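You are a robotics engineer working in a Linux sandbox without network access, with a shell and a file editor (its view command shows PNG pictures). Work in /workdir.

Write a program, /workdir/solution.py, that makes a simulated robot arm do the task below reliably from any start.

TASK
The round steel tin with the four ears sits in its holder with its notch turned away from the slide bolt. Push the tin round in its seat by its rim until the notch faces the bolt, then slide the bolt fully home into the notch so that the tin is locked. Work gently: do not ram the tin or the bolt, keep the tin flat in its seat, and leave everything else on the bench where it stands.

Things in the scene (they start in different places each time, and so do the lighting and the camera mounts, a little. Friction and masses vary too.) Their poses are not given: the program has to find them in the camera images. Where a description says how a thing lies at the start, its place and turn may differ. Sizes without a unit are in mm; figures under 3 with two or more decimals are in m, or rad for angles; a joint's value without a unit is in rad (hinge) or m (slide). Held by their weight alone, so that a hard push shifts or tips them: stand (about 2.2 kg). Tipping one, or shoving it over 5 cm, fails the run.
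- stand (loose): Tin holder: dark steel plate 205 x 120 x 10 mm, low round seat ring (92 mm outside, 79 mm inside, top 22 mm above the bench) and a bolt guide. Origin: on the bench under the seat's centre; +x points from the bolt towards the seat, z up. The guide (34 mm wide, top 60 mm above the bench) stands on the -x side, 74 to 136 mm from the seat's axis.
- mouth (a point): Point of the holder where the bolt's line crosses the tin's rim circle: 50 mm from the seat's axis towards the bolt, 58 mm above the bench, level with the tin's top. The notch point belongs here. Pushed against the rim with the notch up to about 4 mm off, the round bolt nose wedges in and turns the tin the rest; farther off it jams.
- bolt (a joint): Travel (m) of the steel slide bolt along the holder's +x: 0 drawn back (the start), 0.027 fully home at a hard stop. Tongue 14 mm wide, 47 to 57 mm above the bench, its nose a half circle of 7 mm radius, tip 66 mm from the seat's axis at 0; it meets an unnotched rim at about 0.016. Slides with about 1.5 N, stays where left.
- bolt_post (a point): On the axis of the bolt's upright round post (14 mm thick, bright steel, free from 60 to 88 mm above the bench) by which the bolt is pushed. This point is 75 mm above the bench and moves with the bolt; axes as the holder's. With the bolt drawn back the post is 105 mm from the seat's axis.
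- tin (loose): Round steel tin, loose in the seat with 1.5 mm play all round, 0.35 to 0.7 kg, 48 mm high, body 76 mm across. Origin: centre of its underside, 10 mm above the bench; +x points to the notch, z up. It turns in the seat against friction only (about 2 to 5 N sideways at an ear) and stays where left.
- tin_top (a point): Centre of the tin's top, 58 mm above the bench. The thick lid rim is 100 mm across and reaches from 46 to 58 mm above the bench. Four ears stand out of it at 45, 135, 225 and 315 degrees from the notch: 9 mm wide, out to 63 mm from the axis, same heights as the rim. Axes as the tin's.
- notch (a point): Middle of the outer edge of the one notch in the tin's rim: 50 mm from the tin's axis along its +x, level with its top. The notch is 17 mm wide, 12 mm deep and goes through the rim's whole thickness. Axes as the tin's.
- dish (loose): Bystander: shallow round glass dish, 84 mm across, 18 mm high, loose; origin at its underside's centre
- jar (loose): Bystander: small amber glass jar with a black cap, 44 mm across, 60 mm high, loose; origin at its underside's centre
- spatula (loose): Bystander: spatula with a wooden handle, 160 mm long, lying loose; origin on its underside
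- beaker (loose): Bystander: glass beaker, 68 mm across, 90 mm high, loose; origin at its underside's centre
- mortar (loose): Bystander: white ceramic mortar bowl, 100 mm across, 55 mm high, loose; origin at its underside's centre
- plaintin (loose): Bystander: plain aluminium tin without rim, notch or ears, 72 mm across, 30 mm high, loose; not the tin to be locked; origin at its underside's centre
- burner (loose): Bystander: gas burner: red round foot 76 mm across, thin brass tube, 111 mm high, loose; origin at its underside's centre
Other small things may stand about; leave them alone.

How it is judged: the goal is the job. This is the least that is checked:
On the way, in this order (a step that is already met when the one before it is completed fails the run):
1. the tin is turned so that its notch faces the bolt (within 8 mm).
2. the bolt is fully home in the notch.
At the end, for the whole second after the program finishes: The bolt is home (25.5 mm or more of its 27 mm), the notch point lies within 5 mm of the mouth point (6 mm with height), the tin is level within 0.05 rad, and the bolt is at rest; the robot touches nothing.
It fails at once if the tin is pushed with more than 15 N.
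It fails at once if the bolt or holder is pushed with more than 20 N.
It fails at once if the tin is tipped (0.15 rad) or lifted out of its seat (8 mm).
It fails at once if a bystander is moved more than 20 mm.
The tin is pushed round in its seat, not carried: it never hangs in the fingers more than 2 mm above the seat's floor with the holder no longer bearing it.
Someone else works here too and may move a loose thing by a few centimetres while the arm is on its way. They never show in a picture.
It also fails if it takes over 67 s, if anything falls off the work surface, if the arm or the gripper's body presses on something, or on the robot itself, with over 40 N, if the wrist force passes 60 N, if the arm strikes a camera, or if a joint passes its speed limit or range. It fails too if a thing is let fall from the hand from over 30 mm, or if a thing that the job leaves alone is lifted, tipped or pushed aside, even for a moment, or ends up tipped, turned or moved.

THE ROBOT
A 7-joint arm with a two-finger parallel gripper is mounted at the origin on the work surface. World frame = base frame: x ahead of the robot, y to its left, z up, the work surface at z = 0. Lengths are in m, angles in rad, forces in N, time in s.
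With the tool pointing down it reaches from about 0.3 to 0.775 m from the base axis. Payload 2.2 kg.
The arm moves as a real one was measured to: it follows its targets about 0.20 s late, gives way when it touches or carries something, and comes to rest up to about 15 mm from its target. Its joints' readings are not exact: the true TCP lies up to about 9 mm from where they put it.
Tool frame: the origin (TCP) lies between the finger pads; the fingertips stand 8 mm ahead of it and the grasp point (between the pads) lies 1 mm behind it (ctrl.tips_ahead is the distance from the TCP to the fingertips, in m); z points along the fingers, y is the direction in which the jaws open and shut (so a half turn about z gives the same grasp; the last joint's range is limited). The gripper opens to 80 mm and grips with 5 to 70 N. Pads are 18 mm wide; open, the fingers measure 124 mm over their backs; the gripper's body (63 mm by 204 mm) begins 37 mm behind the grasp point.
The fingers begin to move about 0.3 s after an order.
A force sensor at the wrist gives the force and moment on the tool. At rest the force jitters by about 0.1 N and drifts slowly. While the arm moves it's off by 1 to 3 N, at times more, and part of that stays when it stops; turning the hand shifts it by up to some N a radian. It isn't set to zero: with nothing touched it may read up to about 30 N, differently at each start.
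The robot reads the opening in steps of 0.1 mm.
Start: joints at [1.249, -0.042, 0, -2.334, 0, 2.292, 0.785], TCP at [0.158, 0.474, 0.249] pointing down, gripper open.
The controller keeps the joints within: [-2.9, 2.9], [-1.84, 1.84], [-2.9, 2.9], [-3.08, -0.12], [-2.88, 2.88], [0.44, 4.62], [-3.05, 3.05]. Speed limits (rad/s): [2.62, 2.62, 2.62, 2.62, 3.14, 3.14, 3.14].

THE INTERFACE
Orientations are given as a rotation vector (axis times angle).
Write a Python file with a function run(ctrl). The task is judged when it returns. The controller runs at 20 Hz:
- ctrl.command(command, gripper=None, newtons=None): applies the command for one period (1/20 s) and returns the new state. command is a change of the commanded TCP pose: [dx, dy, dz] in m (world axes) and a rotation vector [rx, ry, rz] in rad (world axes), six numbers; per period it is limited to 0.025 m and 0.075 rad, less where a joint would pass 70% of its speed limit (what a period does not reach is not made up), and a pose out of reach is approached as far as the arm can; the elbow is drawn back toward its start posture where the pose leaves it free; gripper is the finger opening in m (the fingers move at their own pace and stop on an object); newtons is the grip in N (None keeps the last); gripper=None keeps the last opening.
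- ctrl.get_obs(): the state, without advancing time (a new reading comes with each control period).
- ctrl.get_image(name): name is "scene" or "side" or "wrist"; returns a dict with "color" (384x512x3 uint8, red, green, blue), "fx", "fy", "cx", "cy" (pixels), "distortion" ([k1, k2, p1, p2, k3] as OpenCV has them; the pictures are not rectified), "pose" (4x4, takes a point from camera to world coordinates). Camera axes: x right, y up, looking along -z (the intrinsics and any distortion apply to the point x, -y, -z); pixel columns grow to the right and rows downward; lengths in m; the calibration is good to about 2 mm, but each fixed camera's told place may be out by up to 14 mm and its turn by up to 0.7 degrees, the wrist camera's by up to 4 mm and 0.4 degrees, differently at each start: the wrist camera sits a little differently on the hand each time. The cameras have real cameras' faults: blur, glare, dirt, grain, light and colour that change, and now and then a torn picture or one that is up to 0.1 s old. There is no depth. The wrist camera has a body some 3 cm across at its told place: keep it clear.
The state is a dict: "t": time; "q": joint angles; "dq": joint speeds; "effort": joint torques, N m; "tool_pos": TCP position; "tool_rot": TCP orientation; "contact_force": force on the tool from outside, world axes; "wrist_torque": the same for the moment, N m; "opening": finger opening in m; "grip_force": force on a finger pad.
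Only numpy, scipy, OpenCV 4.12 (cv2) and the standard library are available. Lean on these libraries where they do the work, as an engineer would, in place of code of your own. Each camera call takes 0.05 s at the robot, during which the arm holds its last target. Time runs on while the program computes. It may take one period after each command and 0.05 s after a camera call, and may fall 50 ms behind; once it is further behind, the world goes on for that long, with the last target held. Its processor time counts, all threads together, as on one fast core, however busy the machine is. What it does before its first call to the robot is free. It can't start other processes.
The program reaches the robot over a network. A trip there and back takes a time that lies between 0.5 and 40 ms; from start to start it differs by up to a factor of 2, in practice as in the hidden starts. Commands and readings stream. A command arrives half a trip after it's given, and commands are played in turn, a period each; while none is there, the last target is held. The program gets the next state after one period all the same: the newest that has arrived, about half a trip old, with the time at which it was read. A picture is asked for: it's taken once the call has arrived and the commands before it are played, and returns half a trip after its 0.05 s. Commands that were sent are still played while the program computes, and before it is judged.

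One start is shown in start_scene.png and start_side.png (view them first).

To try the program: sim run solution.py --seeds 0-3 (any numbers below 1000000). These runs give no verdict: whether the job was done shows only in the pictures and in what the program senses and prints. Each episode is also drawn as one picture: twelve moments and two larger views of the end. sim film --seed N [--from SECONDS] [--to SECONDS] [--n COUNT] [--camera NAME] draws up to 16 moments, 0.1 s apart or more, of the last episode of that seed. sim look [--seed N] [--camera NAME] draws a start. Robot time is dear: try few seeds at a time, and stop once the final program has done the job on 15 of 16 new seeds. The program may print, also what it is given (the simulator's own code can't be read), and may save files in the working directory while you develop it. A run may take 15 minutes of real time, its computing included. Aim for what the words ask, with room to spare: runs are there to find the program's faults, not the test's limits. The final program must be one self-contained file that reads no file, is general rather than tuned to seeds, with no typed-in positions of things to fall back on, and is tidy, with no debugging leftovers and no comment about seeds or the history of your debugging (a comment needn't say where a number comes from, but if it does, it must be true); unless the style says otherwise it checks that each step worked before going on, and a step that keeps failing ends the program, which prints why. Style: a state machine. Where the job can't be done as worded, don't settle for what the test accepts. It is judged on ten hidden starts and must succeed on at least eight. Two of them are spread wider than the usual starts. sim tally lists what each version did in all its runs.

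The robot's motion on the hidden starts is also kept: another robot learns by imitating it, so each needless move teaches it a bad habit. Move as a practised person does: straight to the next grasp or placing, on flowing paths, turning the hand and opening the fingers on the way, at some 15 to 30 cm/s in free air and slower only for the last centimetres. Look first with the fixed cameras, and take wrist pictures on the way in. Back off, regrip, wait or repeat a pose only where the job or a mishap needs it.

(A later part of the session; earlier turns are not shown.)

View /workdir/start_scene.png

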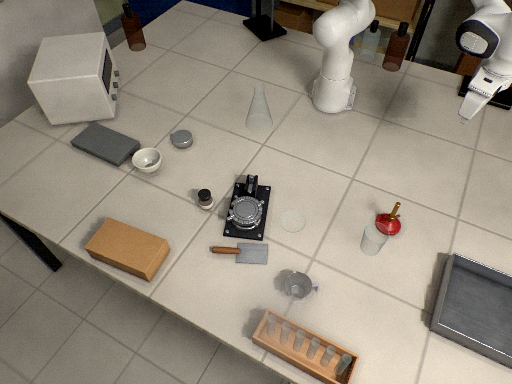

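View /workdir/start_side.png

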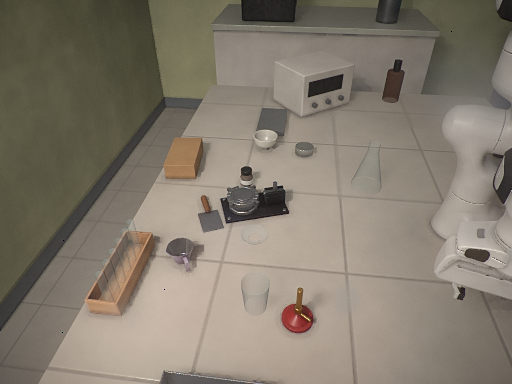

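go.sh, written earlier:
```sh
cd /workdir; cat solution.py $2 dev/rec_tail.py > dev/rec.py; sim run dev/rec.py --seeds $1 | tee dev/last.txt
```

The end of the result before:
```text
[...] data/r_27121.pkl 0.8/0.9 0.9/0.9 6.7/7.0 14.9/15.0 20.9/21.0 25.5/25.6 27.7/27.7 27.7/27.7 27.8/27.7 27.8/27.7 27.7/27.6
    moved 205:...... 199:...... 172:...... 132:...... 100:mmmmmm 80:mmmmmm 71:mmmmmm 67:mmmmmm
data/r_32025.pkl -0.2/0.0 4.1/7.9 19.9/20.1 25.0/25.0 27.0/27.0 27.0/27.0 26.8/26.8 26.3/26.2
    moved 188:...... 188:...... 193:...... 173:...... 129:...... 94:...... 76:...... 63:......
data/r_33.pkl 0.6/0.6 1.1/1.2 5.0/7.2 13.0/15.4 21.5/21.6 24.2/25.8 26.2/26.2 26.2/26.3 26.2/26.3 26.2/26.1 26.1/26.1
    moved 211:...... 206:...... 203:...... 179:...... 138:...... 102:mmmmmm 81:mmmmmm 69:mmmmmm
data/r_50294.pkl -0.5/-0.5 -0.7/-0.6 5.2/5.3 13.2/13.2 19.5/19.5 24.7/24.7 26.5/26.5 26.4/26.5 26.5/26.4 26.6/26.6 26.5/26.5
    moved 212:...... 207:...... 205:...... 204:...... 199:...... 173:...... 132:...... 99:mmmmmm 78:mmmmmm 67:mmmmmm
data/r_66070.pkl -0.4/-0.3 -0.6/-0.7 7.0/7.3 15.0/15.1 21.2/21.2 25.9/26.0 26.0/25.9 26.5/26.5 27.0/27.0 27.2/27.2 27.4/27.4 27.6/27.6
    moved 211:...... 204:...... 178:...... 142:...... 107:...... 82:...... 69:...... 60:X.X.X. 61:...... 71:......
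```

```bash
cd /workdir; cat > dev/t15.py <<'E'
import sys;sys.path.insert(0,'dev')
from show import *
import glob
tv=np.linspace(0,.027,28);N=TONGUE_EDGES[:10];N0=N.copy();N0[:,6]=0
FULL=arc_edge(BOLT_R,TONGUE_TOP,range(0,360,15),0,SLIDE,NOSE_X);P2=arc_edge(BOLT_R,POST_TOP,range(0,360,15),0,SLIDE,POST_X)
V={'all3':([TONGUE_EDGES,POST_EDGES],3),'np3':([N,POST_EDGES],3),'np2':([N,POST_EDGES],2),'nnp2':([N,N,POST_EDGES],2),'n2':([N],2),'nfp2':([N,N,FULL,P2],2),'nfp1':([N,N,FULL,P2],1)};M={k:[] for k in V}
for f in sorted(glob.glob('data/r_*')):
    R=pickle.load(open(f,'rb'))
    for s in R['shots']:
        if s['st']=='withdraw':
            v=mkview(R,s)
            for k,(E,r) in V.items(): c=sweep(v,s['x'],np.vstack(E),BOLT,tv,r);M[k].append(c[24:].max()/c[:22].max())
for k in M: print(k,(np.sort(M[k])[:8]*100).astype(int),np.median(M[k]))
E
python dev/t15.py
```

```text
all3 [102 107 107 115 120 125 127 132] 1.3973640280553745
np3 [ 73 106 108 116 128 130 154 170] 1.807013876628457
np2 [ 73 101 106 120 128 140 167 169] 2.019672539619271
nnp2 [ 83 112 115 118 125 152 153 157] 1.7597298814871936
n2 [ 97 101 117 118 126 127 133 138] 1.5391391841992896
nfp2 [ 90 105 114 117 122 125 138 140] 1.5271644923671919
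nfp1 [ 93 102 113 118 125 134 137 148] 1.5404819004865815
```

```bash
cd /workdir; PYTHONPATH=dev python - <<'E'
from ed import edit
edit(('''            guess[BOLT] = travels[np.argmax(sweep(view, guess, np.vstack([TONGUE_EDGES, POST_EDGES]), BOLT, travels, 3))]
''','''            self.bolt_scores.append(sweep(view, guess, np.vstack([TONGUE_EDGES, POST_EDGES]), BOLT, travels, 3))
            guess[BOLT] = travels[np.argmax(sum(self.bolt_scores))]
'''),
("        self.evidence, self.looks = np.zeros(4), np.zeros(4)\n","        self.evidence, self.looks = np.zeros(4), np.zeros(4)  # for the notch, by quarter of the rim\n        self.bolt_scores = []  # for the bolt's travel, by picture since it last moved\n"),
("            travels.append(travel)\n","            travels.append(travel)\n            self.tracker.bolt_scores.clear()\n"),
('''            if travel > BOLT_TRAVEL + 0.002 or (travel > NEARLY_HOME and halted and rise > STOP_FORCE):
                return State.WITHDRAW
            if rise > JAM_FORCE - BOLT_FORCE:
''','''            at_stop = travel > NEARLY_HOME and halted and rise > STOP_FORCE
            if at_stop or travel > BOLT_TRAVEL + 0.002 or rise > JAM_FORCE - BOLT_FORCE:
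'''),
("tracker, arm, seen = self.tracker, self.arm, set()","tracker, arm = self.tracker, self.arm"),
("start, before = arm.pose, tracker.x[BOLT]","start = arm.pose"),
("            seen |= {tracker.x[BOLT]} - {before}\n",""),
("and len(seen) >= 3:","and len(tracker.bolt_scores) >= 3 and not tracker.misses:"),
("        travel = tracker.x[BOLT] = np.median(list(seen))\n        if travel < NEARLY","        if tracker.x[BOLT] < NEARLY"),
("{1e3 * travel:.1f}","{1e3 * tracker.x[BOLT]:.1f}"))
E
bash dev/go.sh 5,7,8,9; python dev/sum.py
```

View /workdir/dev/s0.png

```text
seed 5: ran (14.1 s, 0.24 s of it while the program computed)
  peaks (forces smoothed over 0.04 s; joint_speed as a share of its limit): {'wrist_N': 5.27, 'joint_speed': 0.45}
  printed:
    Tin locked: the bolt is seen at 26.1 mm.
    rec 66070
seed 7: ran (15.95 s, 0.2 s of it while the program computed)
  peaks (forces smoothed over 0.04 s; joint_speed as a share of its limit): {'wrist_N': 5.37, 'joint_speed': 0.43}
  printed:
    Tin locked: the bolt is seen at 26.2 mm.
    rec 85659
seed 8: ran (16.48 s, 0.22 s of it while the program computed)
  peaks (forces smoothed over 0.04 s; joint_speed as a share of its limit): {'wrist_N': 4.82, 'joint_speed': 0.4}
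  printed:
    Tin locked: the bolt is seen at 26.7 mm.
    rec 43673
seed 9: ran (15.07 s, 0.23 s of it while the program computed)
  peaks (forces smoothed over 0.04 s; joint_speed as a share of its limit): {'wrist_N': 5.67, 'joint_speed': 0.37}
  printed:
    Tin locked: the bolt is seen at 27.3 mm.
    rec 91085
seed 5 drawn, picture: /workdir/pics/film_18_5.png
seed 7 drawn, picture: /workdir/pics/film_18_7.png
seed 8 drawn, picture: /workdir/pics/film_18_8.png
seed 9 drawn, picture: /workdir/pics/film_18_9.png
4 run
== 66070 mount [-1.7 -1.0 -2.4] holder [696.0   6.3   5.4 -15.2] coarse off [10.4  0.7 -1.4] first-last [-0.4  1.6  0.8] stroke [45.0  0.0  0.0]
   approach@0.4 straddle_ear@2.8 turn_tin@5.0 ease_off@7.5 reach_post@7.8 slide_bolt@10.0 withdraw@11.8 end 12.7
   minq 0.60 misses [] ev [145   2   0   2] turn0 54 r 62.2-64.1 z 47.2-50.8 F 2.4 entry in 0.6 side 1.6
   notch off: by pad 0.5 seen 0.8 end 0.5 bolt0 -0.3 hand 25.7 seen [ 8.9 26.0 25.9 26.1 26.1]
== 85659 mount [0.6 1.1 0.6] holder [644.9 152.3   3.8 -19.1] coarse off [12.3 -7.4 -0.5] first-last [-1.3  1.7  0.4] stroke [135.0   0.0   0.0]
   approach@0.4 straddle_ear@2.6 turn_tin@4.5 ease_off@8.0 reach_post@8.4 slide_bolt@11.8 withdraw@13.6 end 14.6
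   minq 0.68 misses [2.3] ev [55  0  0  0] turn0 -91 r 61.6-63.7 z 48.9-51.7 F 3.0 entry in 0.8 side 1.1
   notch off: by pad 0.1 seen -0.2 end -0.9 bolt0 -0.4 hand 25.8 seen [20.7 26.4 26.1 26.2 26.2]
== 43673 mount [1.4 1.6 0.6] holder [643.5 232.7   4.6  19.4] coarse off [16.0 18.6 -1.4] first-last [-2.5  2.1  1.3] stroke [ 135.0 -180.0    0.0]
   approach@0.5 straddle_ear@2.4 turn_tin@4.6 ease_off@9.5 reach_post@9.8 slide_bolt@12.4 withdraw@14.2 end 15.1
   minq 0.68 misses [] ev [104   0   0   0] turn0 146 r 62.6-64.7 z 48.0-51.9 F 4.2 entry in -0.2 side 0.6
   notch off: by pad -1.1 seen -0.6 end -0.4 bolt0 -0.3 hand 26.4 seen [15.2 26.7 26.7 26.9 26.7]
== 91085 mount [ 0.8 -1.6  0.7] holder [690.3 -99.1   4.3  18.9] coarse off [ 12.8 -26.0   0.3] first-last [-2.4  2.9  1.6] stroke [ 225.0 -180.0    0.0]
   approach@0.5 straddle_ear@3.0 turn_tin@5.4 ease_off@8.1 reach_post@8.4 slide_bolt@10.9 withdraw@12.8 end 13.7
   minq 0.69 misses [] ev [80  0  0  0] turn0 -63 r 62.3-66.5 z 48.2-50.6 F 2.1 entry in -0.6 side 1.1
   notch off: by pad -0.0 seen 0.7 end 0.3 bolt0 0.2 hand 26.7 seen [10.6 27.3 27.1 27.5 27.3]
```

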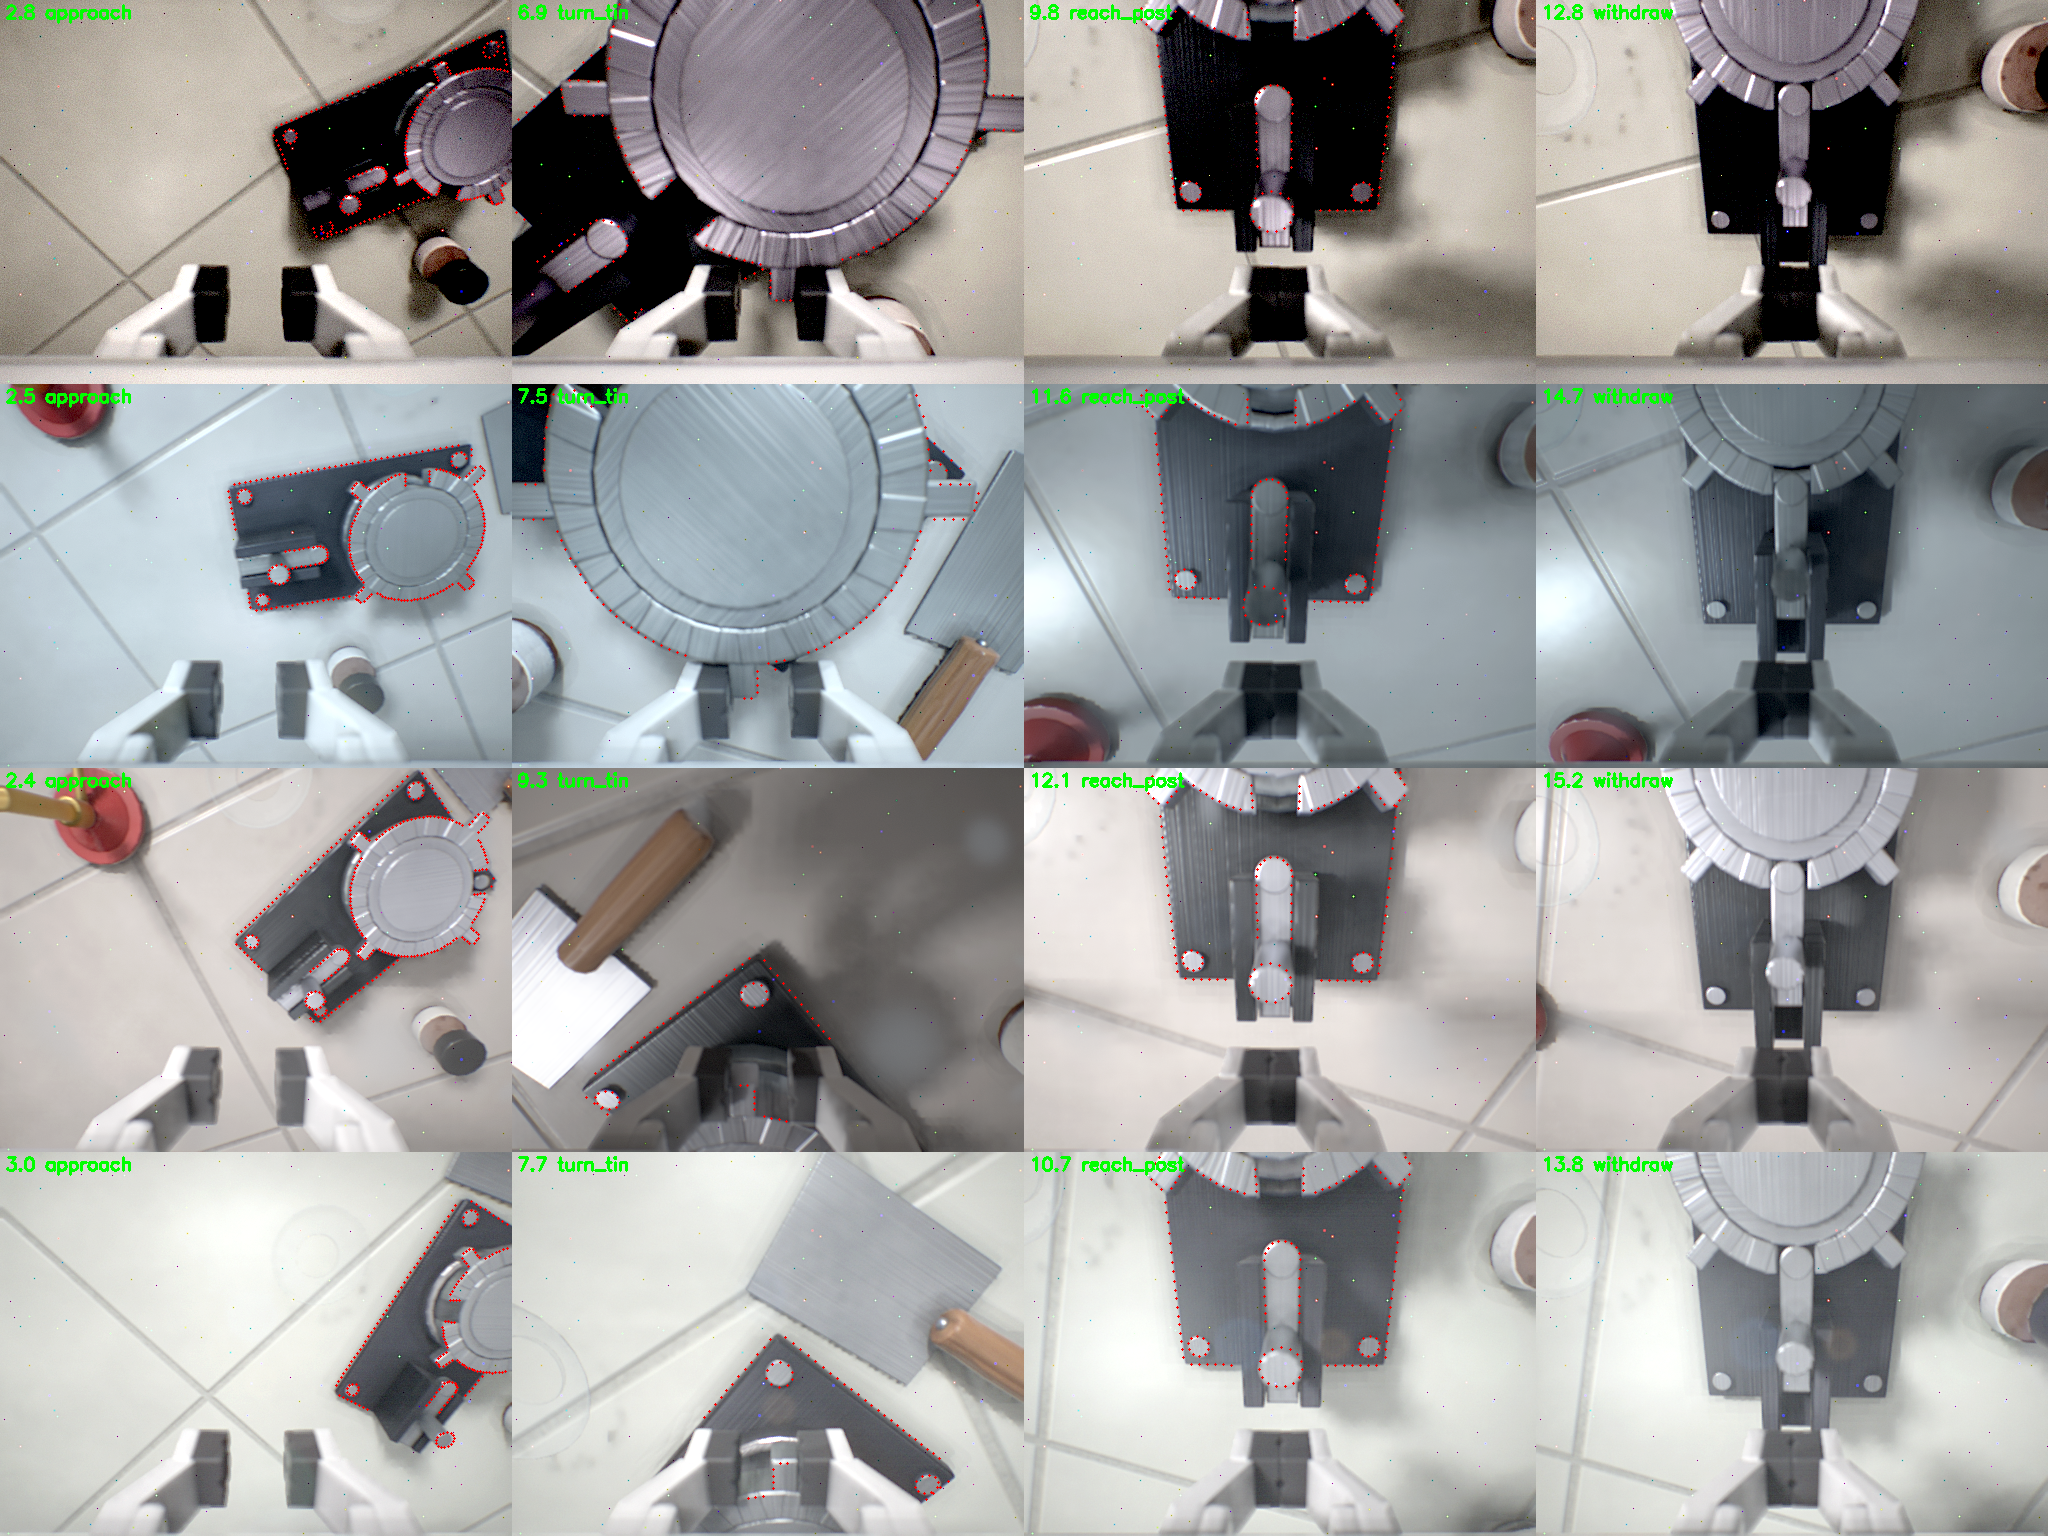

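```bash
cd /workdir; PYTHONPATH=dev python - <<'E'
from ed import edit
edit(('''# short: the part of the turn that is left to a later stroke.
Stroke = namedtuple("Stroke", "ear facing short")''','''# end: the ear's angle from the bolt after the stroke; short: the part of the turn left to a later stroke.
Stroke = namedtuple("Stroke", "ear facing end short")'''),
("Stroke(ear, facing, short)))","Stroke(ear, facing, start + turn - short, short)))"),
('''(ear, facing, short) = self.tracker, self.arm, self.stroke
        way, rest, stood = np.sign(wrap(tracker.turn_left - short)), arm.force.copy(), tracker.x[:2].copy()
''','''(ear, facing, end, short) = self.tracker, self.arm, self.stroke
        rest, stood = arm.force.copy(), tracker.x[:2].copy()
'''),
("        goal = pushed_to + wrap(tracker.turn_left - short)\n","        way = np.sign(end - pushed_to)\n"),
("goal += wrap(pushed_to + tracker.turn_left - short - goal)","goal = end + wrap(pushed_to + tracker.turn_left - short - end)"),
("        return State.REACH_POST if abs(tracker.turn_left) < 0.7 * ALIGNED else State.TURN_TIN\n",'''        if abs(tracker.turn_left) > ALIGNED:
            raise Mishap("the notch did not stop at the bolt")
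        return State.REACH_POST
'''),
("0.190, 0.050, 0.072, 0.108","0.190, 0.051, 0.075, 0.108"),
('''        self.tracker.x[YAW] = yaw
''','''        middle = self.arm.middle_yaw(xy)
        self.tracker.x[YAW] = middle + wrap(yaw - middle)
'''),
('''        if not self.tracker.calibrate(self.arm.picture("wrist")):''','''        if self.tracker.mount_shift is None and not self.tracker.calibrate(self.arm.picture("wrist")):'''),
("self.mount, self.mount_shift = np.eye(4), np.zeros(3)\n        self.jar = None","self.mount = self.mount_shift = self.jar = None"),
('''        self.mount_shift = shift
        return match.mean() > 0.45 and np.linalg.norm(shift) < 0.008
''','''        if match.mean() > 0.3 and np.linalg.norm(shift) < 0.008:
            self.mount_shift = shift
        return self.mount_shift is not None
'''),
('''    @staticmethod
    def reaches(pose):
        last_joint = np.pi / 4 + np.arctan2(pose[1], pose[0]) - pose[3]
        return abs(last_joint) < 2.9 and''','''    @staticmethod
    def middle_yaw(place):
        """The hand's yaw at the place with the last joint in the middle of its range."""
        return np.pi / 4 + np.arctan2(place[1], place[0])

    def reaches(self, pose):
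        return abs(self.middle_yaw(pose) - pose[3]) < 2.85 and'''),
('''        yaw = np.pi / 4 + np.arctan2(self.tracker.x[1], self.tracker.x[0])  # the last joint at mid range
        for _ in self.within(7,''','''        yaw = self.arm.middle_yaw(self.tracker.x)
        aside = (0.0, 0.05, -0.05)[self.mishaps % 3]  # a retry looks from elsewhere, past glare or dirt
        for _ in self.within(6,'''),
("spin([-0.03, 0, LOOK_TIPS","spin([-0.03, aside, LOOK_TIPS"),
("        state, mishaps = State.LOCATE, 0\n","        state = State.LOCATE\n"),("                mishaps += 1","                self.mishaps += 1"),("if mishaps > M","if self.mishaps > M"),
("        self.periods = 0\n\n    def run","        self.periods = self.mishaps = 0\n\n    def run"),
("0 if tracker.steady and not tracker.misses else 0.006","0 if tracker.steady else 0.006"),
("            self.misses += 1\n","            self.misses, self.steady = self.misses + 1, False\n"),
("self.steady + 1 if agrees else 0","agrees"),("self.steady = 0  # pictures in a row that agreed with the estimate","self.steady = False  # whether the last picture agreed with the estimate"),
("            goal[2] += np.interp(self.coming_miss(goal), [0.006, 0.014], [0, CLEAR_TIPS - POST_TIPS])\n",
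"            coming_miss = self.coming_miss(goal) if tracker.steady else np.inf\n            goal[2] += np.interp(coming_miss, [0.006, 0.014], [0, CLEAR_TIPS - POST_TIPS])\n"),
('''    return spin(points - [0, 0, TIN_TOP], x[YAW]) @ Rotation.from_rotvec([*x[TILT], 0]).as_matrix().T + x[POS] + [0, 0, TIN_TOP]''',
'''    pivot, tilt = np.array([0, 0, TIN_TOP]), Rotation.from_rotvec([*x[TILT], 0]).as_matrix()
    return spin(points - pivot, x[YAW]) @ tilt.T + pivot + x[POS]'''),
)
E
sed -i 's/def up(s,t): T.steady+=1;/def up(s,t): T.steady=True;T.x[BOLT]=.027*(t==SLIDE);/' dev/t11.py
cat > dev/t16.py <<'E'
import sys;sys.path.insert(0,'dev')
from t11 import *
rng=np.random.default_rng(0);job=Job(Fake());T=job.tracker;n=[0,0,0,0]
for i in range(600):
    T.x[:2]=rng.uniform([.45,-.25],[.74,.3]);T.x[YAW]=rng.uniform(-1,1);T.x[TURN]=rng.uniform(-np.pi,np.pi);job.arm.ref[3]=Arm.middle_yaw(T.x);T.jar=T.x[:2]+spin([-.03,-.135,0],T.x[YAW])[:2]
    try:
        for k in range(4):
            s=job.plan_stroke()
            if s.short==0:break
            T.x[TURN]=-s.short
        n[k]+=1
    except Mishap: print('none',T.x*U)
print('strokes needed',n)
for c in [((.75,.05),0,2.9),((.74,.1),.3,-3.1),((.6,0),0,3.14),((.5,-.25),.9,2.),((.45,.3),-.9,-2.5)]: print(trial({},*c))
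E
python dev/t16.py; awk 'length>120' solution.py; sed -n '/^# -* tracking/,$p' solution.py
```

```text
none [ 737.7 -241.3    0.0  -14.8    0.0    0.0    0.0    0.0  -56.3    0.0]
none [726.1 291.5   0.0  11.8   0.0   0.0   0.0   0.0 146.8   0.0]
none [ 725.8 -237.7    0.0   14.6    0.0    0.0    0.0    0.0 -173.6    0.0]
none [ 739.1  209.6    0.0   25.8    0.0    0.0    0.0    0.0 -146.8    0.0]
strokes needed [551, 38, 4, 3]
[62.2  1.3  3.7  2.1  8.1 13.5  1.0]
[62.7  1.7  3.6  2.0  9.5 13.4  1.0]
[54.3  1.6  1.8  1.9 10.5 11.8  1.0]
[53.6  1.6  2.2  1.6  6.3 10.5  1.0]
[54.5  1.5  3.1  1.7  4.1  8.3  1.0]
        trim = self.trim + self.KI * error * dt * np.interp(np.linalg.norm(self.model_speed[:3]), [0.05, 0.09], [1, 0.15])
# ---------------------------------------------------------------- tracking
Fit = namedtuple("Fit", "x quality rim_share")


def variances(place, yaw, play, turn, bolt):
    """Prior covariance of the estimate from standard deviations in mm and degrees."""
    return np.diag(np.r_[np.full(3, place / 1e3), np.radians([yaw, 0.4, 0.4]), np.full(2, play / 1e3),
                         np.radians(turn), bolt / 1e3] ** 2)


class Tracker:
    """Keeps the estimate up to date from wrist pictures.

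    It lives in the frame of the arm's own readings, so their error cancels when the hand is steered by it.
    """

    TRACKED, FOUND = 0.45, 0.55  # share of edges that must match to keep hold, and to trust a fresh search

    def __init__(self, arm):
        self.arm = arm
        self.x = np.zeros(10)
        self.mount = self.mount_shift = self.jar = None
        self.locked = False
        self.misses = 0  # pictures in a row that could not be fitted
        self.steady = False  # whether the last picture agreed with the estimate
        self.evidence, self.looks = np.zeros(4), np.zeros(4)  # for the notch, by quarter of the rim
        self.bolt_scores = []  # for the bolt's travel, by picture since it last moved

    def calibrate(self, shot):
        """Finds how far the camera sits from its told place by where the pads show. Needs the arm at rest."""
        self.mount = np.linalg.inv(self.arm.tool_frame()) @ shot["pose"]
        view, shift = View(dict(shot, pose=self.mount)), np.zeros(3)
        for reach in (20, 5):
            shift, match = fit_edges(view, pad_edges(self.arm.obs["opening"]), lambda s, points, _: points - s,
                                     shift, np.zeros(3), np.eye(3) * 0.004 ** 2, reach)
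        if match.mean() > 0.3 and np.linalg.norm(shift) < 0.008:
            self.mount_shift = shift
        return self.mount_shift is not None

    def update(self, shot, touching):
        view = View(shot)
        tool = view.pose @ np.linalg.inv(self.mount)
        view.pose[:3, 3] += tool[:3, :3] @ self.mount_shift
        fingers = [solid @ tool[:3, :3].T + tool[:3, 3] for solid in finger_solids(self.arm.obs["opening"])]
        view.hidden = view.cover(view.hidden, fingers)

        fits = []
        guess = self.x.copy()
        if touching == SLIDE:
            travels = np.linspace(0, BOLT_TRAVEL, 28)
            self.bolt_scores.append(sweep(view, guess, np.vstack([TONGUE_EDGES, POST_EDGES]), BOLT, travels, 3))
            guess[BOLT] = travels[np.argmax(sum(self.bolt_scores))]
        if self.locked:
            fits.append(self.fit(view, guess, variances(0.8, 0.4, 0.4, 2 if touching == TIN else 1,
                                                         2 if touching == SLIDE else 0.3)))
        if touching is None:
            fresh = self.fit(view, search(view, self.x), variances(6, 3, 0.8, 3, 0.5))
            if fresh.rim_share > 0.4 and fresh.quality > max([self.FOUND] + [fit.quality + 0.03 for fit in fits]):
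                fits = [fresh]
        if not fits or fits[0].quality < self.TRACKED:
            self.misses, self.steady = self.misses + 1, False
            return
        x = fits[0].x
        agrees = np.linalg.norm(x[POS] - self.x[POS]) < 0.004 and abs(wrap(x[TURN] - self.x[TURN])) < 0.08
        self.x, self.locked, self.misses, self.steady = x, True, 0, agrees
        if touching is None and fits[0].rim_share > 0.4 and x[BOLT] < BOLT_TRAVEL / 2:
            self.weigh_notch(notch_evidence(view, x))
            jar = find_jar(view, x)
            self.jar = self.jar if jar is None else jar

    @staticmethod
    def fit(view, x, covariance):
        prior = x.copy()
        prior[TILT] = 0
        prior[PLAY] = limit(x[PLAY], SEAT_PLAY)
        for reach in (12, 5):
            edges = visible_edges(view, x)
            if len(edges) < 20:
                return Fit(x, 0.0, 0.0)
            x, match = fit_edges(view, edges, to_world, x, prior, covariance, reach)
        return Fit(x, match.mean(), view.clear(to_world(x, circle(RIM_R, TIN_TOP)), view.hidden).mean())

    def weigh_notch(self, evidence):
        """The ears give the turn only up to quarter turns: picks the quarter that looks most like the notch."""
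        seen = np.isfinite(evidence)
        self.evidence[seen] = 0.7 * self.evidence[seen] + evidence[seen]
        self.looks[seen] = 0.7 * self.looks[seen] + 1
        best = np.argmax(self.evidence / np.maximum(self.looks, 1))
        self.x[TURN] = wrap(self.x[TURN] + best * np.pi / 2)
        self.evidence, self.looks = np.roll(self.evidence, -best), np.roll(self.looks, -best)

    @property
    def notch_found(self):
        mean = np.where(self.looks > 0, self.evidence / np.maximum(self.looks, 1), 0.15)
        return (mean[0] - 2 * mean[1:].max()) * self.looks[0] > 0.15

    @property
    def turn_left(self):
        """The turn that would bring the middle of the notch onto the bolt's line."""
        return wrap(self.x[PLAY][1] / ((RIM_R + BODY_R) / 2) - self.x[TURN])


# ---------------------------------------------------------------- the arm
def limit(vector, size):
    return vector * min(1.0, size / (np.linalg.norm(vector) + 1e-12))


def braking_speed(distance, braking):
    """Speed from which the hand comes smoothly to rest within the distance."""
    soft = 0.12 * braking
    return np.sqrt(2 * braking * abs(distance) + soft ** 2) - soft


def pointing_down(yaw):
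    return Rotation.from_euler("xz", [np.pi, yaw])


class Arm:
    """Makes the lagging, sticky arm follow a reference pose (x, y, z, yaw) with the tool pointing down."""

    PERIOD = 0.05
    LINKS = [(0, 0.333, 0), (0, 0, -1), (0, 0.316, 1), (0.0825, 0, 1), (-0.0825, 0.384, -1), (0, 0, 1),
             (0.088, 0, 1)]  # modified Denavit-Hartenberg a, d and twist in quarter turns
    # Response of the arm, fitted to recordings of free motion.
    JOINT_STIFFNESS = np.diag([52.0, 24, 98, 24, 35, 36, 12.5])
    TOOL_STIFFNESS = np.diag([210.0] * 3 + [6.5] * 3)
    FRICTION = np.array([0.42, 0.72, 0.23, 0.88, 0.70, 0.71, 0.29])
    DELAY, LAG, INERTIA = 0.055, 0.16, np.array([0.018, 0.018, 0.018, 0.007])
    STOPPING_TIME = 0.17
    KP, KI, KD = 0.45, 2.2, 0.06

    def __init__(self, ctrl):
        self.ctrl = ctrl
        self.obs = ctrl.get_obs()
        frame = self.tool_frame()
        self.target, self.target_rot = frame[:3, 3], Rotation.from_matrix(frame[:3, :3])
        self.ref = np.r_[self.target, np.arctan2(frame[1, 0], frame[0, 0])]
        self.speed = np.zeros(4)
        self.model, self.model_speed = self.ref, self.speed  # the same arm without friction or load
        self.error, self.trim, self.sliding = np.zeros(6), np.zeros(6), np.zeros(7)
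        self.force = np.array(self.obs["contact_force"])
        self.time, self.opening = self.obs["t"], None

    def tool_frame(self):
        frame = np.eye(4)
        frame[:3, :3], frame[:3, 3] = Rotation.from_rotvec(self.obs["tool_rot"]).as_matrix(), self.obs["tool_pos"]
        return frame

    @property
    def pose(self):
        frame = self.tool_frame()
        return np.r_[frame[:3, 3], self.ref[3] + wrap(np.arctan2(frame[1, 0], frame[0, 0]) - self.ref[3])]

    @property
    def tool_speed(self):
        return self.jacobian()[:3] @ self.obs["dq"]

    def jacobian(self):
        rotation, origin, columns = np.eye(3), np.zeros(3), []
        for (a, d, twist), angle in zip(self.LINKS, self.obs["q"]):
            origin = origin + a * rotation[:, 0]
            rotation = rotation @ Rotation.from_euler("XZ", [twist * np.pi / 2, angle]).as_matrix()
            origin = origin + d * rotation[:, 2]
            columns.append(np.r_[np.cross(rotation[:, 2], self.obs["tool_pos"] - origin), rotation[:, 2]])
        return np.column_stack(columns)

    @staticmethod
    def middle_yaw(place):
        """The hand's yaw at the place with the last joint in the middle of its range."""
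        return np.pi / 4 + np.arctan2(place[1], place[0])

    def reaches(self, pose):
        return abs(self.middle_yaw(pose) - pose[3]) < 2.85 and 0.3 < np.hypot(*pose[:2]) < 0.77

    def picture(self, camera):
        shot = self.ctrl.get_image(camera)
        self.obs = self.ctrl.get_obs()
        return shot

    def relax(self):
        """Drops the pressure built up against whatever the hand touches."""
        self.ref = self.model = self.pose
        self.speed = self.model_speed = np.zeros(4)
        self.error = self.trim = np.zeros(6)

    def move(self, speed, push):
        """One control period: eases the reference towards the speed, expecting to exert the force push."""
        elapsed, self.time = max(self.obs["t"] - self.time, self.PERIOD), self.obs["t"]
        for _ in range(round(elapsed / 0.005)):
            pull = self.ref - self.model - self.LAG * self.model_speed
            self.model_speed = self.model_speed + 0.005 * pull / self.INERTIA
            self.model = self.model + 0.005 * self.model_speed
        due = self.model - self.DELAY * self.model_speed
        error = np.r_[due[:3] - self.obs["tool_pos"],
                      (pointing_down(due[3]) * Rotation.from_rotvec(self.obs["tool_rot"]).inv()).as_rotvec()]
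        dt = min(elapsed, 1.6 * self.PERIOD)  # a picture's pause is only partly made up
        trim = self.trim + self.KI * error * dt * np.interp(np.linalg.norm(self.model_speed[:3]), [0.05, 0.09], [1, 0.15])
        self.trim = np.r_[limit(trim[:3], 0.02), limit(trim[3:], 0.05)]
        offset = self.KP * error + self.trim + self.KD * (error - self.error) / elapsed
        self.error = error

        change = speed - self.speed
        self.speed = self.speed + np.r_[limit(change[:3], 0.6 * dt), limit(change[3], 4.0 * dt)]
        self.ref = self.ref + np.r_[self.speed[:3] * dt, limit(self.speed[3] * dt, 0.068)]
        offset += self.give(error, push)
        shift = limit(self.ref[:3] + offset[:3] - self.target, 0.0245)
        aim = Rotation.from_rotvec(offset[3:]) * pointing_down(self.ref[3])
        turn = limit((aim * self.target_rot.inv()).as_rotvec(), 0.074)
        self.target, self.target_rot = self.target + shift, Rotation.from_rotvec(turn) * self.target_rot
        self.obs = self.ctrl.command(np.r_[shift, turn], gripper=self.opening, newtons=20)
        self.force += 0.6 * (self.obs["contact_force"] - self.force)

    def give(self, error, push):
        """How far joint friction and the push would leave the tool short of its target."""
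        jacobian, rates = self.jacobian(), self.obs["dq"]
        speed = 0.7 * self.model_speed + 0.3 * self.speed
        wanted = np.r_[speed[:3], 0, 0, speed[3]] + error
        rates = rates + np.linalg.pinv(jacobian) @ (wanted - jacobian @ rates)
        self.sliding += 0.5 * (np.tanh(rates / 0.01) - self.sliding)
        stiffness = jacobian.T @ self.TOOL_STIFFNESS @ jacobian + self.JOINT_STIFFNESS
        return jacobian @ np.linalg.solve(stiffness, self.FRICTION * self.sliding + jacobian[:3].T @ push)


# ---------------------------------------------------------------- the job
STRADDLE = 0.020                      # finger opening around an ear
SLACK = STRADDLE / 2 - EAR_HALF       # from a centred ear to either pad
HAND_R = RIM_R + 0.009 + 0.004        # the pads, 18 mm wide, pass 4 mm outside the rim
LOOK_TIPS, EAR_TIPS, POST_TIPS, CLEAR_TIPS = 0.190, 0.051, 0.075, 0.108  # fingertip heights
CRUISE, CREEP = 0.28, 0.045           # m/s
YAW_RATE, TURN_RATE, SLOW_TURN_RATE = 1.3, 0.65, 0.18  # rad/s
EAR_FORCE, BOLT_FORCE, STOP_FORCE, BUMP_FORCE, JAM_FORCE = 2.2, 1.5, 2.0, 6.0, 10.0
ALIGNED = 0.0035 / RIM_R              # within this turn the bolt's round nose finds the notch
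RIM_TRAVEL = 0.014                    # up to this travel the bolt cannot touch the rim
NEARLY_HOME = 0.024                   # beyond this travel nothing but its stop can hold the bolt
MISHAPS_ALLOWED, TIME_ALLOWED = 4, 62.0

# ear: its angle from the notch; facing: the hand's yaw less the yaw that puts the camera over the tin;
# end: the ear's angle from the bolt after the stroke; short: the part of the turn left to a later stroke.
Stroke = namedtuple("Stroke", "ear facing end short")


class State(Enum):
    LOCATE = auto()
    APPROACH = auto()
    STRADDLE_EAR = auto()
    TURN_TIN = auto()
    REACH_POST = auto()
    SLIDE_BOLT = auto()
    WITHDRAW = auto()
    DONE = auto()


class Mishap(Exception):
    """A step did not work."""


class Job:
    """The state machine: each state's method does its step, checks it and returns the next state."""

    def __init__(self, ctrl):
        self.arm = Arm(ctrl)
        self.tracker = Tracker(self.arm)
        self.tips_ahead = ctrl.tips_ahead
        self.burner = self.stroke = None
        self.periods = self.mishaps = 0

    def run(self):
        steps = {State.LOCATE: self.locate, State.APPROACH: self.approach, State.STRADDLE_EAR: self.straddle_ear,
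                 State.TURN_TIN: self.turn_tin, State.REACH_POST: self.reach_post,
                 State.SLIDE_BOLT: self.slide_bolt, State.WITHDRAW: self.withdraw}
        state = State.LOCATE
        while state is not State.DONE:
            try:
                state = steps[state]()
            except Mishap as mishap:
                self.mishaps += 1
                print(f"{state.name} did not work: {mishap}")
                self.rise()
                if self.mishaps > MISHAPS_ALLOWED or self.arm.time > TIME_ALLOWED:
                    print("Giving up: the tin is not known to be locked.")
                    return
                state = State.LOCATE if state in (State.LOCATE, State.APPROACH) else State.APPROACH
        print(f"Tin locked: the bolt is seen at {1e3 * self.tracker.x[BOLT]:.1f} mm.")

    # ---- states
    def locate(self):
        """Finds the holder and the burner with the fixed cameras."""
        shots = [self.arm.picture(name) for name in ("scene", "side")]
        views = [View(shot) for shot in shots]
        (score, xy, yaw), (_, other_xy, _) = sorted(map(find_holder, views), key=lambda match: -match[0])
        if score < 0.55:
            raise Mishap("the fixed cameras do not show the holder")
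        self.tracker.x[:2] = (xy + other_xy) / 2 if np.linalg.norm(xy - other_xy) < 0.06 else xy
        middle = self.arm.middle_yaw(xy)
        self.tracker.x[YAW] = middle + wrap(yaw - middle)
        self.burner = find_burner(shots[1], views[1])
        if self.tracker.mount_shift is None and not self.tracker.calibrate(self.arm.picture("wrist")):
            raise Mishap("the wrist camera does not show the finger pads")
        return State.APPROACH

    def approach(self):
        """Heads for a spot above the tin, but only until the wrist camera has found the notch."""
        self.arm.opening = STRADDLE
        yaw = self.arm.middle_yaw(self.tracker.x)
        aside = (0.0, 0.05, -0.05)[self.mishaps % 3]  # a retry looks from elsewhere, past glare or dirt
        for _ in self.within(6, "the wrist camera does not show the tin's notch"):
            if self.tracker.notch_found and not self.tracker.misses:
                return State.REACH_POST if abs(self.tracker.turn_left) < ALIGNED else State.STRADDLE_EAR
            goal = np.r_[self.tracker.x[POS] + spin([-0.03, aside, LOOK_TIPS + self.tips_ahead], yaw), yaw]
            gap = goal - self.arm.ref
            distance = np.linalg.norm(gap * [1, 1, 1, CRUISE / YAW_RATE]) + 1e-9
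            self.step(gap / distance * min(CRUISE, braking_speed(distance, 0.35)), look=self.miss(goal) < 0.19)

    def straddle_ear(self):
        """Swoops down until an ear stands between the pads."""
        tracker, planned_for, rest = self.tracker, None, self.arm.force.copy()
        for _ in self.within(9, "the hand does not get to the ear"):
            if planned_for is None or (np.abs(wrap(tracker.x - planned_for))[[0, 1, TURN]] > [0.01, 0.01, 0.2]).any():
                self.stroke, planned_for = self.plan_stroke(), tracker.x.copy()
            goal = self.ear_pose(self.stroke_angle(planned_for[TURN] + self.stroke.ear), self.stroke.facing)
            if self.arm.pose[2] < goal[2] + 0.002:
                return State.TURN_TIN
            if tracker.misses > 3:
                raise Mishap("lost sight of the tin")
            miss = max(self.coming_miss(goal), 0 if tracker.steady else 0.006)
            rest = self.guard_descent(rest, TIN_TOP)
            if self.tips > TIN_TOP:
                funnel = np.interp(miss, [0.003, 0.006, 0.04, 0.2], [0, 0.02, 0.06, 0.16])
                goal[2] = min(goal[2] + funnel, self.arm.ref[2])
            self.step(self.speed_towards(goal, creep_below=TIN_TOP + 0.01))

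    def turn_tin(self):
        """Pushes the ear along its circle, then eases the pad off it.

        The pad's place tells the turn, since the camera may see little of the tin from here.
        """
        tracker, arm, (ear, facing, end, short) = self.tracker, self.arm, self.stroke
        rest, stood = arm.force.copy(), tracker.x[:2].copy()
        pushed_to = angle = self.stroke_angle(arm.ref[3] - tracker.x[YAW] - facing)
        way = np.sign(end - pushed_to)
        for _ in self.within(12, "the tin does not get round"):
            if abs(wrap(tracker.x[TURN] + ear - pushed_to)) > 0.12 or tracker.misses > 6:
                self.ease_off(pushed_to)
                raise Mishap("the tin is not seen to follow the pad")
            if np.linalg.norm(arm.force - rest) > JAM_FORCE or np.linalg.norm(tracker.x[:2] - stood) > 0.009:
                self.ease_off(pushed_to)
                raise Mishap("the tin sticks in its seat")
            angle = self.ear_angle(arm.ref, angle, way)
            pad = self.ear_angle(arm.pose, angle, way)
            if way * (pad - pushed_to) > 0:  # the push also shifts the tin against the side of its seat
                tracker.x[PLAY] += 0.15 * (spin([0, -0.9 * way * SEAT_PLAY, 0], pad)[:2] - tracker.x[PLAY])
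                pushed_to = pad
            tracker.x[TURN] = wrap(pushed_to - ear)
            goal = end + wrap(pushed_to + tracker.turn_left - short - end)
            here = self.ear_pose(angle, facing, way)
            along = way * (self.ear_pose(angle + 0.01, facing, way) - here) / 0.01
            coasting = arm.STOPPING_TIME * (arm.tool_speed @ along[:3]) / HAND_R ** 2
            if way * (goal - pad) < coasting:
                break
            pressed = way * (angle - pushed_to)
            rate = np.clip(braking_speed(max(way * (goal - angle), 0), 0.9),
                           SLOW_TURN_RATE, TURN_RATE if pressed > 0 else 2 * SLOW_TURN_RATE)
            push = EAR_FORCE * along[:3] / HAND_R * np.interp(pressed, [0, 0.04], [0, 1])
            self.step(rate * along + 3 * (here - arm.ref), push, TIN, look=way * (goal - pad) > 0.09)
        self.ease_off(pushed_to, way)
        if short != 0:
            self.rise()
            return State.STRADDLE_EAR
        if abs(tracker.turn_left) > ALIGNED:
            raise Mishap("the notch did not stop at the bolt")
        return State.REACH_POST

    def reach_post(self):
        """Arches over the post to just behind it, shutting the fingers and checking the notch on the way."""
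        tracker, rest = self.tracker, self.arm.force.copy()
        for _ in self.within(9, "the hand does not get behind the post"):
            goal = self.post_pose(tracker.x[BOLT] - 0.008)
            miss = self.miss(goal)
            if tracker.misses > 6:
                raise Mishap("lost sight of the tin")
            if miss < 0.02 and tracker.steady and abs(tracker.turn_left) > ALIGNED:
                raise Mishap("the notch does not face the bolt")
            if miss < 0.005 and self.arm.pose[2] < goal[2] + 0.004:
                return State.SLIDE_BOLT
            rest = self.guard_descent(rest, POST_TOP) if miss < 0.02 else self.arm.force.copy()
            coming_miss = self.coming_miss(goal) if tracker.steady else np.inf
            goal[2] += np.interp(coming_miss, [0.006, 0.014], [0, CLEAR_TIPS - POST_TIPS])
            speed = self.speed_towards(goal, creep_below=POST_TIPS)
            if miss > 0.02:
                speed[[0, 1, 3]] *= np.interp(self.tips, [TIN_TOP - 0.002, TIN_TOP + 0.02], [0, 1])
            else:
                speed[2] = min(speed[2], 0)
            if self.tips > TIN_TOP + 0.002:
                self.arm.opening = 0.0
            self.step(speed)

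    def slide_bolt(self):
        """Pushes the post until the bolt meets its stop.

        A few newtons can slide the whole holder, so the stop is taken from a small rise over the
        bolt's own friction, and the last stretch is limited in length and does not follow the holder.
        """
        arm, forces, travels, sliding = self.arm, [], [], None
        for _ in self.within(5, "the bolt does not reach its stop"):
            along = np.r_[spin([1, 0, 0], self.tracker.x[YAW]), 0]
            travel, aim = ((pose - self.post_pose(0)) @ along for pose in (arm.pose, arm.ref))
            forces.append(-arm.force @ along[:3])
            travels.append(travel)
            self.tracker.bolt_scores.clear()
            if sliding is None or travel < RIM_TRAVEL:
                sliding = np.median(forces[-7:])
            rise, halted = forces[-1] - sliding, np.ptp(travels[-4:]) < 0.0004
            at_stop = travel > NEARLY_HOME and halted and rise > STOP_FORCE
            if at_stop or travel > BOLT_TRAVEL + 0.002 or rise > JAM_FORCE - BOLT_FORCE:
                return State.WITHDRAW
            speed = np.interp(aim, [0.008, RIM_TRAVEL, 0.022, 0.026], [0.035, 0.02, 0.02, 0.012])
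            self.step(speed * along + 3 * (self.post_pose(aim) - arm.ref), BOLT_FORCE * along[:3] * (aim > 0),
                      SLIDE, look=travel < RIM_TRAVEL)

    def withdraw(self):
        """Draws back and up from the post, and confirms the lock from the pictures on the way."""
        tracker, arm = self.tracker, self.arm
        arm.relax()
        start = arm.pose
        goal = start + np.r_[spin([-0.012, 0, CLEAR_TIPS - POST_TIPS], tracker.x[YAW]), 0]
        for _ in self.within(5, "the wrist camera does not show the bolt"):
            if arm.pose[2] > goal[2] - 0.004 and len(tracker.bolt_scores) >= 3 and not tracker.misses:
                break
            speed = self.speed_towards(goal)
            speed[2] *= np.interp(np.hypot(*(arm.pose - start)[:2]), [0.0005, 0.002], [0, 1])
            self.step(speed, touching=SLIDE)
        if tracker.x[BOLT] < NEARLY_HOME or abs(tracker.turn_left) > ALIGNED:
            raise Mishap(f"the bolt, seen at {1e3 * tracker.x[BOLT]:.1f} mm, is not home in the notch")
        return State.DONE

    # ---- poses
    @property
    def tips(self):
        """Height of the fingertips above the bench."""
        return self.arm.pose[2] - self.tips_ahead - self.tracker.x[2]

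    def hand_pose(self, tips, yaw):
        """The arm's pose for a fingertip point and a yaw given in the holder's frame."""
        x = self.tracker.x
        return np.r_[x[POS] + spin(tips, x[YAW]) + [0, 0, self.tips_ahead], x[YAW] + yaw]

    def ear_pose(self, angle, facing, way=0, radius=HAND_R):
        """Straddling an ear that stands at the angle from the bolt: centred, or pushing it either way."""
        centre = np.r_[limit(self.tracker.x[PLAY], SEAT_PLAY), 0]
        return self.hand_pose(centre + spin([-radius, -way * SLACK, EAR_TIPS], angle), angle + facing)

    def ear_angle(self, pose, near, way):
        """The inverse of ear_pose, unwrapped to lie close to near."""
        x = self.tracker.x
        inward = spin(x[POS] - pose[:3], -x[YAW])[:2] + limit(x[PLAY], SEAT_PLAY)
        return near + wrap(np.arctan2(inward[1], inward[0]) - np.arctan(way * SLACK / HAND_R) - near)

    def stroke_angle(self, near):
        """The angle of the stroke's ear from the bolt, unwrapped to lie close to near."""
        return near + wrap(self.tracker.x[TURN] + self.stroke.ear - near)

    def post_pose(self, travel):
        """The shut fingers against the post, with the camera over the notch."""
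        return self.hand_pose([POST_X + travel - BOLT_R - 0.0095, 0, POST_TIPS], 0)

    def plan_stroke(self):
        """Picks the ear and the way to face it that get furthest in one stroke, with least turning of the hand."""
        turn, options = self.tracker.turn_left, []
        sweeps = np.linspace(0, turn, 19)
        for ear in EARS:
            start = self.tracker.x[TURN] + ear
            for half_turns in range(-4, 3):
                facing, done = half_turns * np.pi, 0
                while done < len(sweeps) and self.has_room(start + sweeps[done], facing):
                    done += 1
                if done > 1:
                    yaw, short = self.ear_pose(start, facing)[3], turn - sweeps[done - 1]
                    cost = (abs(yaw - self.arm.ref[3]) + 0.7 * abs(start + facing + turn)
                            + 1.0 * (half_turns % 2)  # with the camera outside, less of the tin shows
                            + 10 * (short != 0) + 20 * max(abs(short), abs(turn) / 3))
                    options.append((cost, Stroke(ear, facing, start + turn - short, short)))
        if not options:
            raise Mishap("no ear can be reached")
        return min(options)[1]

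    def has_room(self, angle, facing):
        """Whether the hand can straddle an ear at the angle, clear of guide, jar and burner."""
        pose = self.ear_pose(angle, facing)

        def clearance(xy, half_size):
            return np.linalg.norm(np.maximum(np.abs(spin([*(xy - pose[:2]), 0], -pose[3])[:2]) - half_size, 0))

        return (self.arm.reaches(pose) and abs(wrap(angle)) > np.radians(41)
                and (self.tracker.jar is None or clearance(self.tracker.jar, (0.009, 0.032)) > JAR_R + 0.008)
                and (self.burner is None or clearance(self.burner, (0.032, 0.108)) > 0.03))

    # ---- motion
    def within(self, seconds, complaint):
        """Loops until the time is up, which is a mishap."""
        deadline = min(self.arm.obs["t"] + seconds, TIME_ALLOWED)
        while self.arm.time <= deadline:
            yield
        raise Mishap(complaint)

    def step(self, speed, push=np.zeros(3), touching=None, look=True):
        """One control period, with a wrist picture after every few."""
        self.arm.move(speed, push)
        self.periods += 1
        if look and self.periods >= (5 if self.tracker.notch_found else 3):
            self.periods = 0
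            self.tracker.update(self.arm.picture("wrist"), touching)

    def miss(self, goal):
        """How far the fingers are from standing right above the goal."""
        gap = goal - self.arm.pose
        return np.hypot(*gap[:2]) + 0.04 * abs(gap[3])

    def coming_miss(self, goal):
        """The miss once the arm has caught up with its reference."""
        gap = goal - self.arm.ref
        return np.hypot(*(gap[:2] + self.arm.error[:2])) + 0.04 * abs(gap[3])

    def speed_towards(self, goal, creep_below=0.0):
        """Speed that ends travel and turn together, and sinks slowly once the tips are below the height."""
        gap = goal - self.arm.ref
        level, turning_time = np.hypot(*gap[:2]), abs(gap[3]) / YAW_RATE
        across = min(CRUISE, braking_speed(level, 0.35), 1.3 * level / (turning_time + 1e-6))
        above = max(self.arm.ref[2] - self.hand_pose([0, 0, creep_below], 0)[2], 0)
        vertical = min(0.15, braking_speed(gap[2], 0.35), np.inf if gap[2] > 0 else CREEP + 2 * above)
        return np.r_[limit(np.r_[gap[:2] * across / (level + 1e-9), np.sign(gap[2]) * vertical], CRUISE),
                     np.sign(gap[3]) * min(YAW_RATE, braking_speed(gap[3], 2.5))]

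    def guard_descent(self, rest, top):
        """Follows the force reading while the tips are above top; below it, a rise is a bump."""
        if self.tips > top + 0.006:
            return self.arm.force.copy()
        if self.arm.force[2] - rest[2] > BUMP_FORCE:
            raise Mishap("the fingers came down on something")
        return rest

    def ease_off(self, pushed_to, way=0):
        """Takes the pad off the ear, so that rising does not drag the tin up; notes how far it still coasts."""
        self.arm.relax()
        for _ in range(20):
            coasted = way * max(way * (self.ear_angle(self.arm.pose, pushed_to, way) - pushed_to), 0)
            pushed_to += coasted
            self.tracker.x[TURN] += coasted
            goal = self.ear_pose(pushed_to, self.stroke.facing, radius=HAND_R + 0.0015)
            if np.hypot(*(goal - self.arm.pose)[:2]) < 0.7 * SLACK:
                break
            self.step(self.speed_towards(goal), look=False)

    def rise(self):
        """Lifts the fingers clear of the holder and comes to rest."""
        self.arm.relax()
        goal = self.arm.pose + [0, 0, max(CLEAR_TIPS - self.tips, 0), 0]
        for _ in range(30):
            if self.arm.pose[2] > goal[2] - 0.005 and np.linalg.norm(self.arm.speed) < 0.05:
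                break
            self.step(self.speed_towards(goal), look=False)


def run(ctrl):
    cv2.setNumThreads(1)
    Job(ctrl).run()
```

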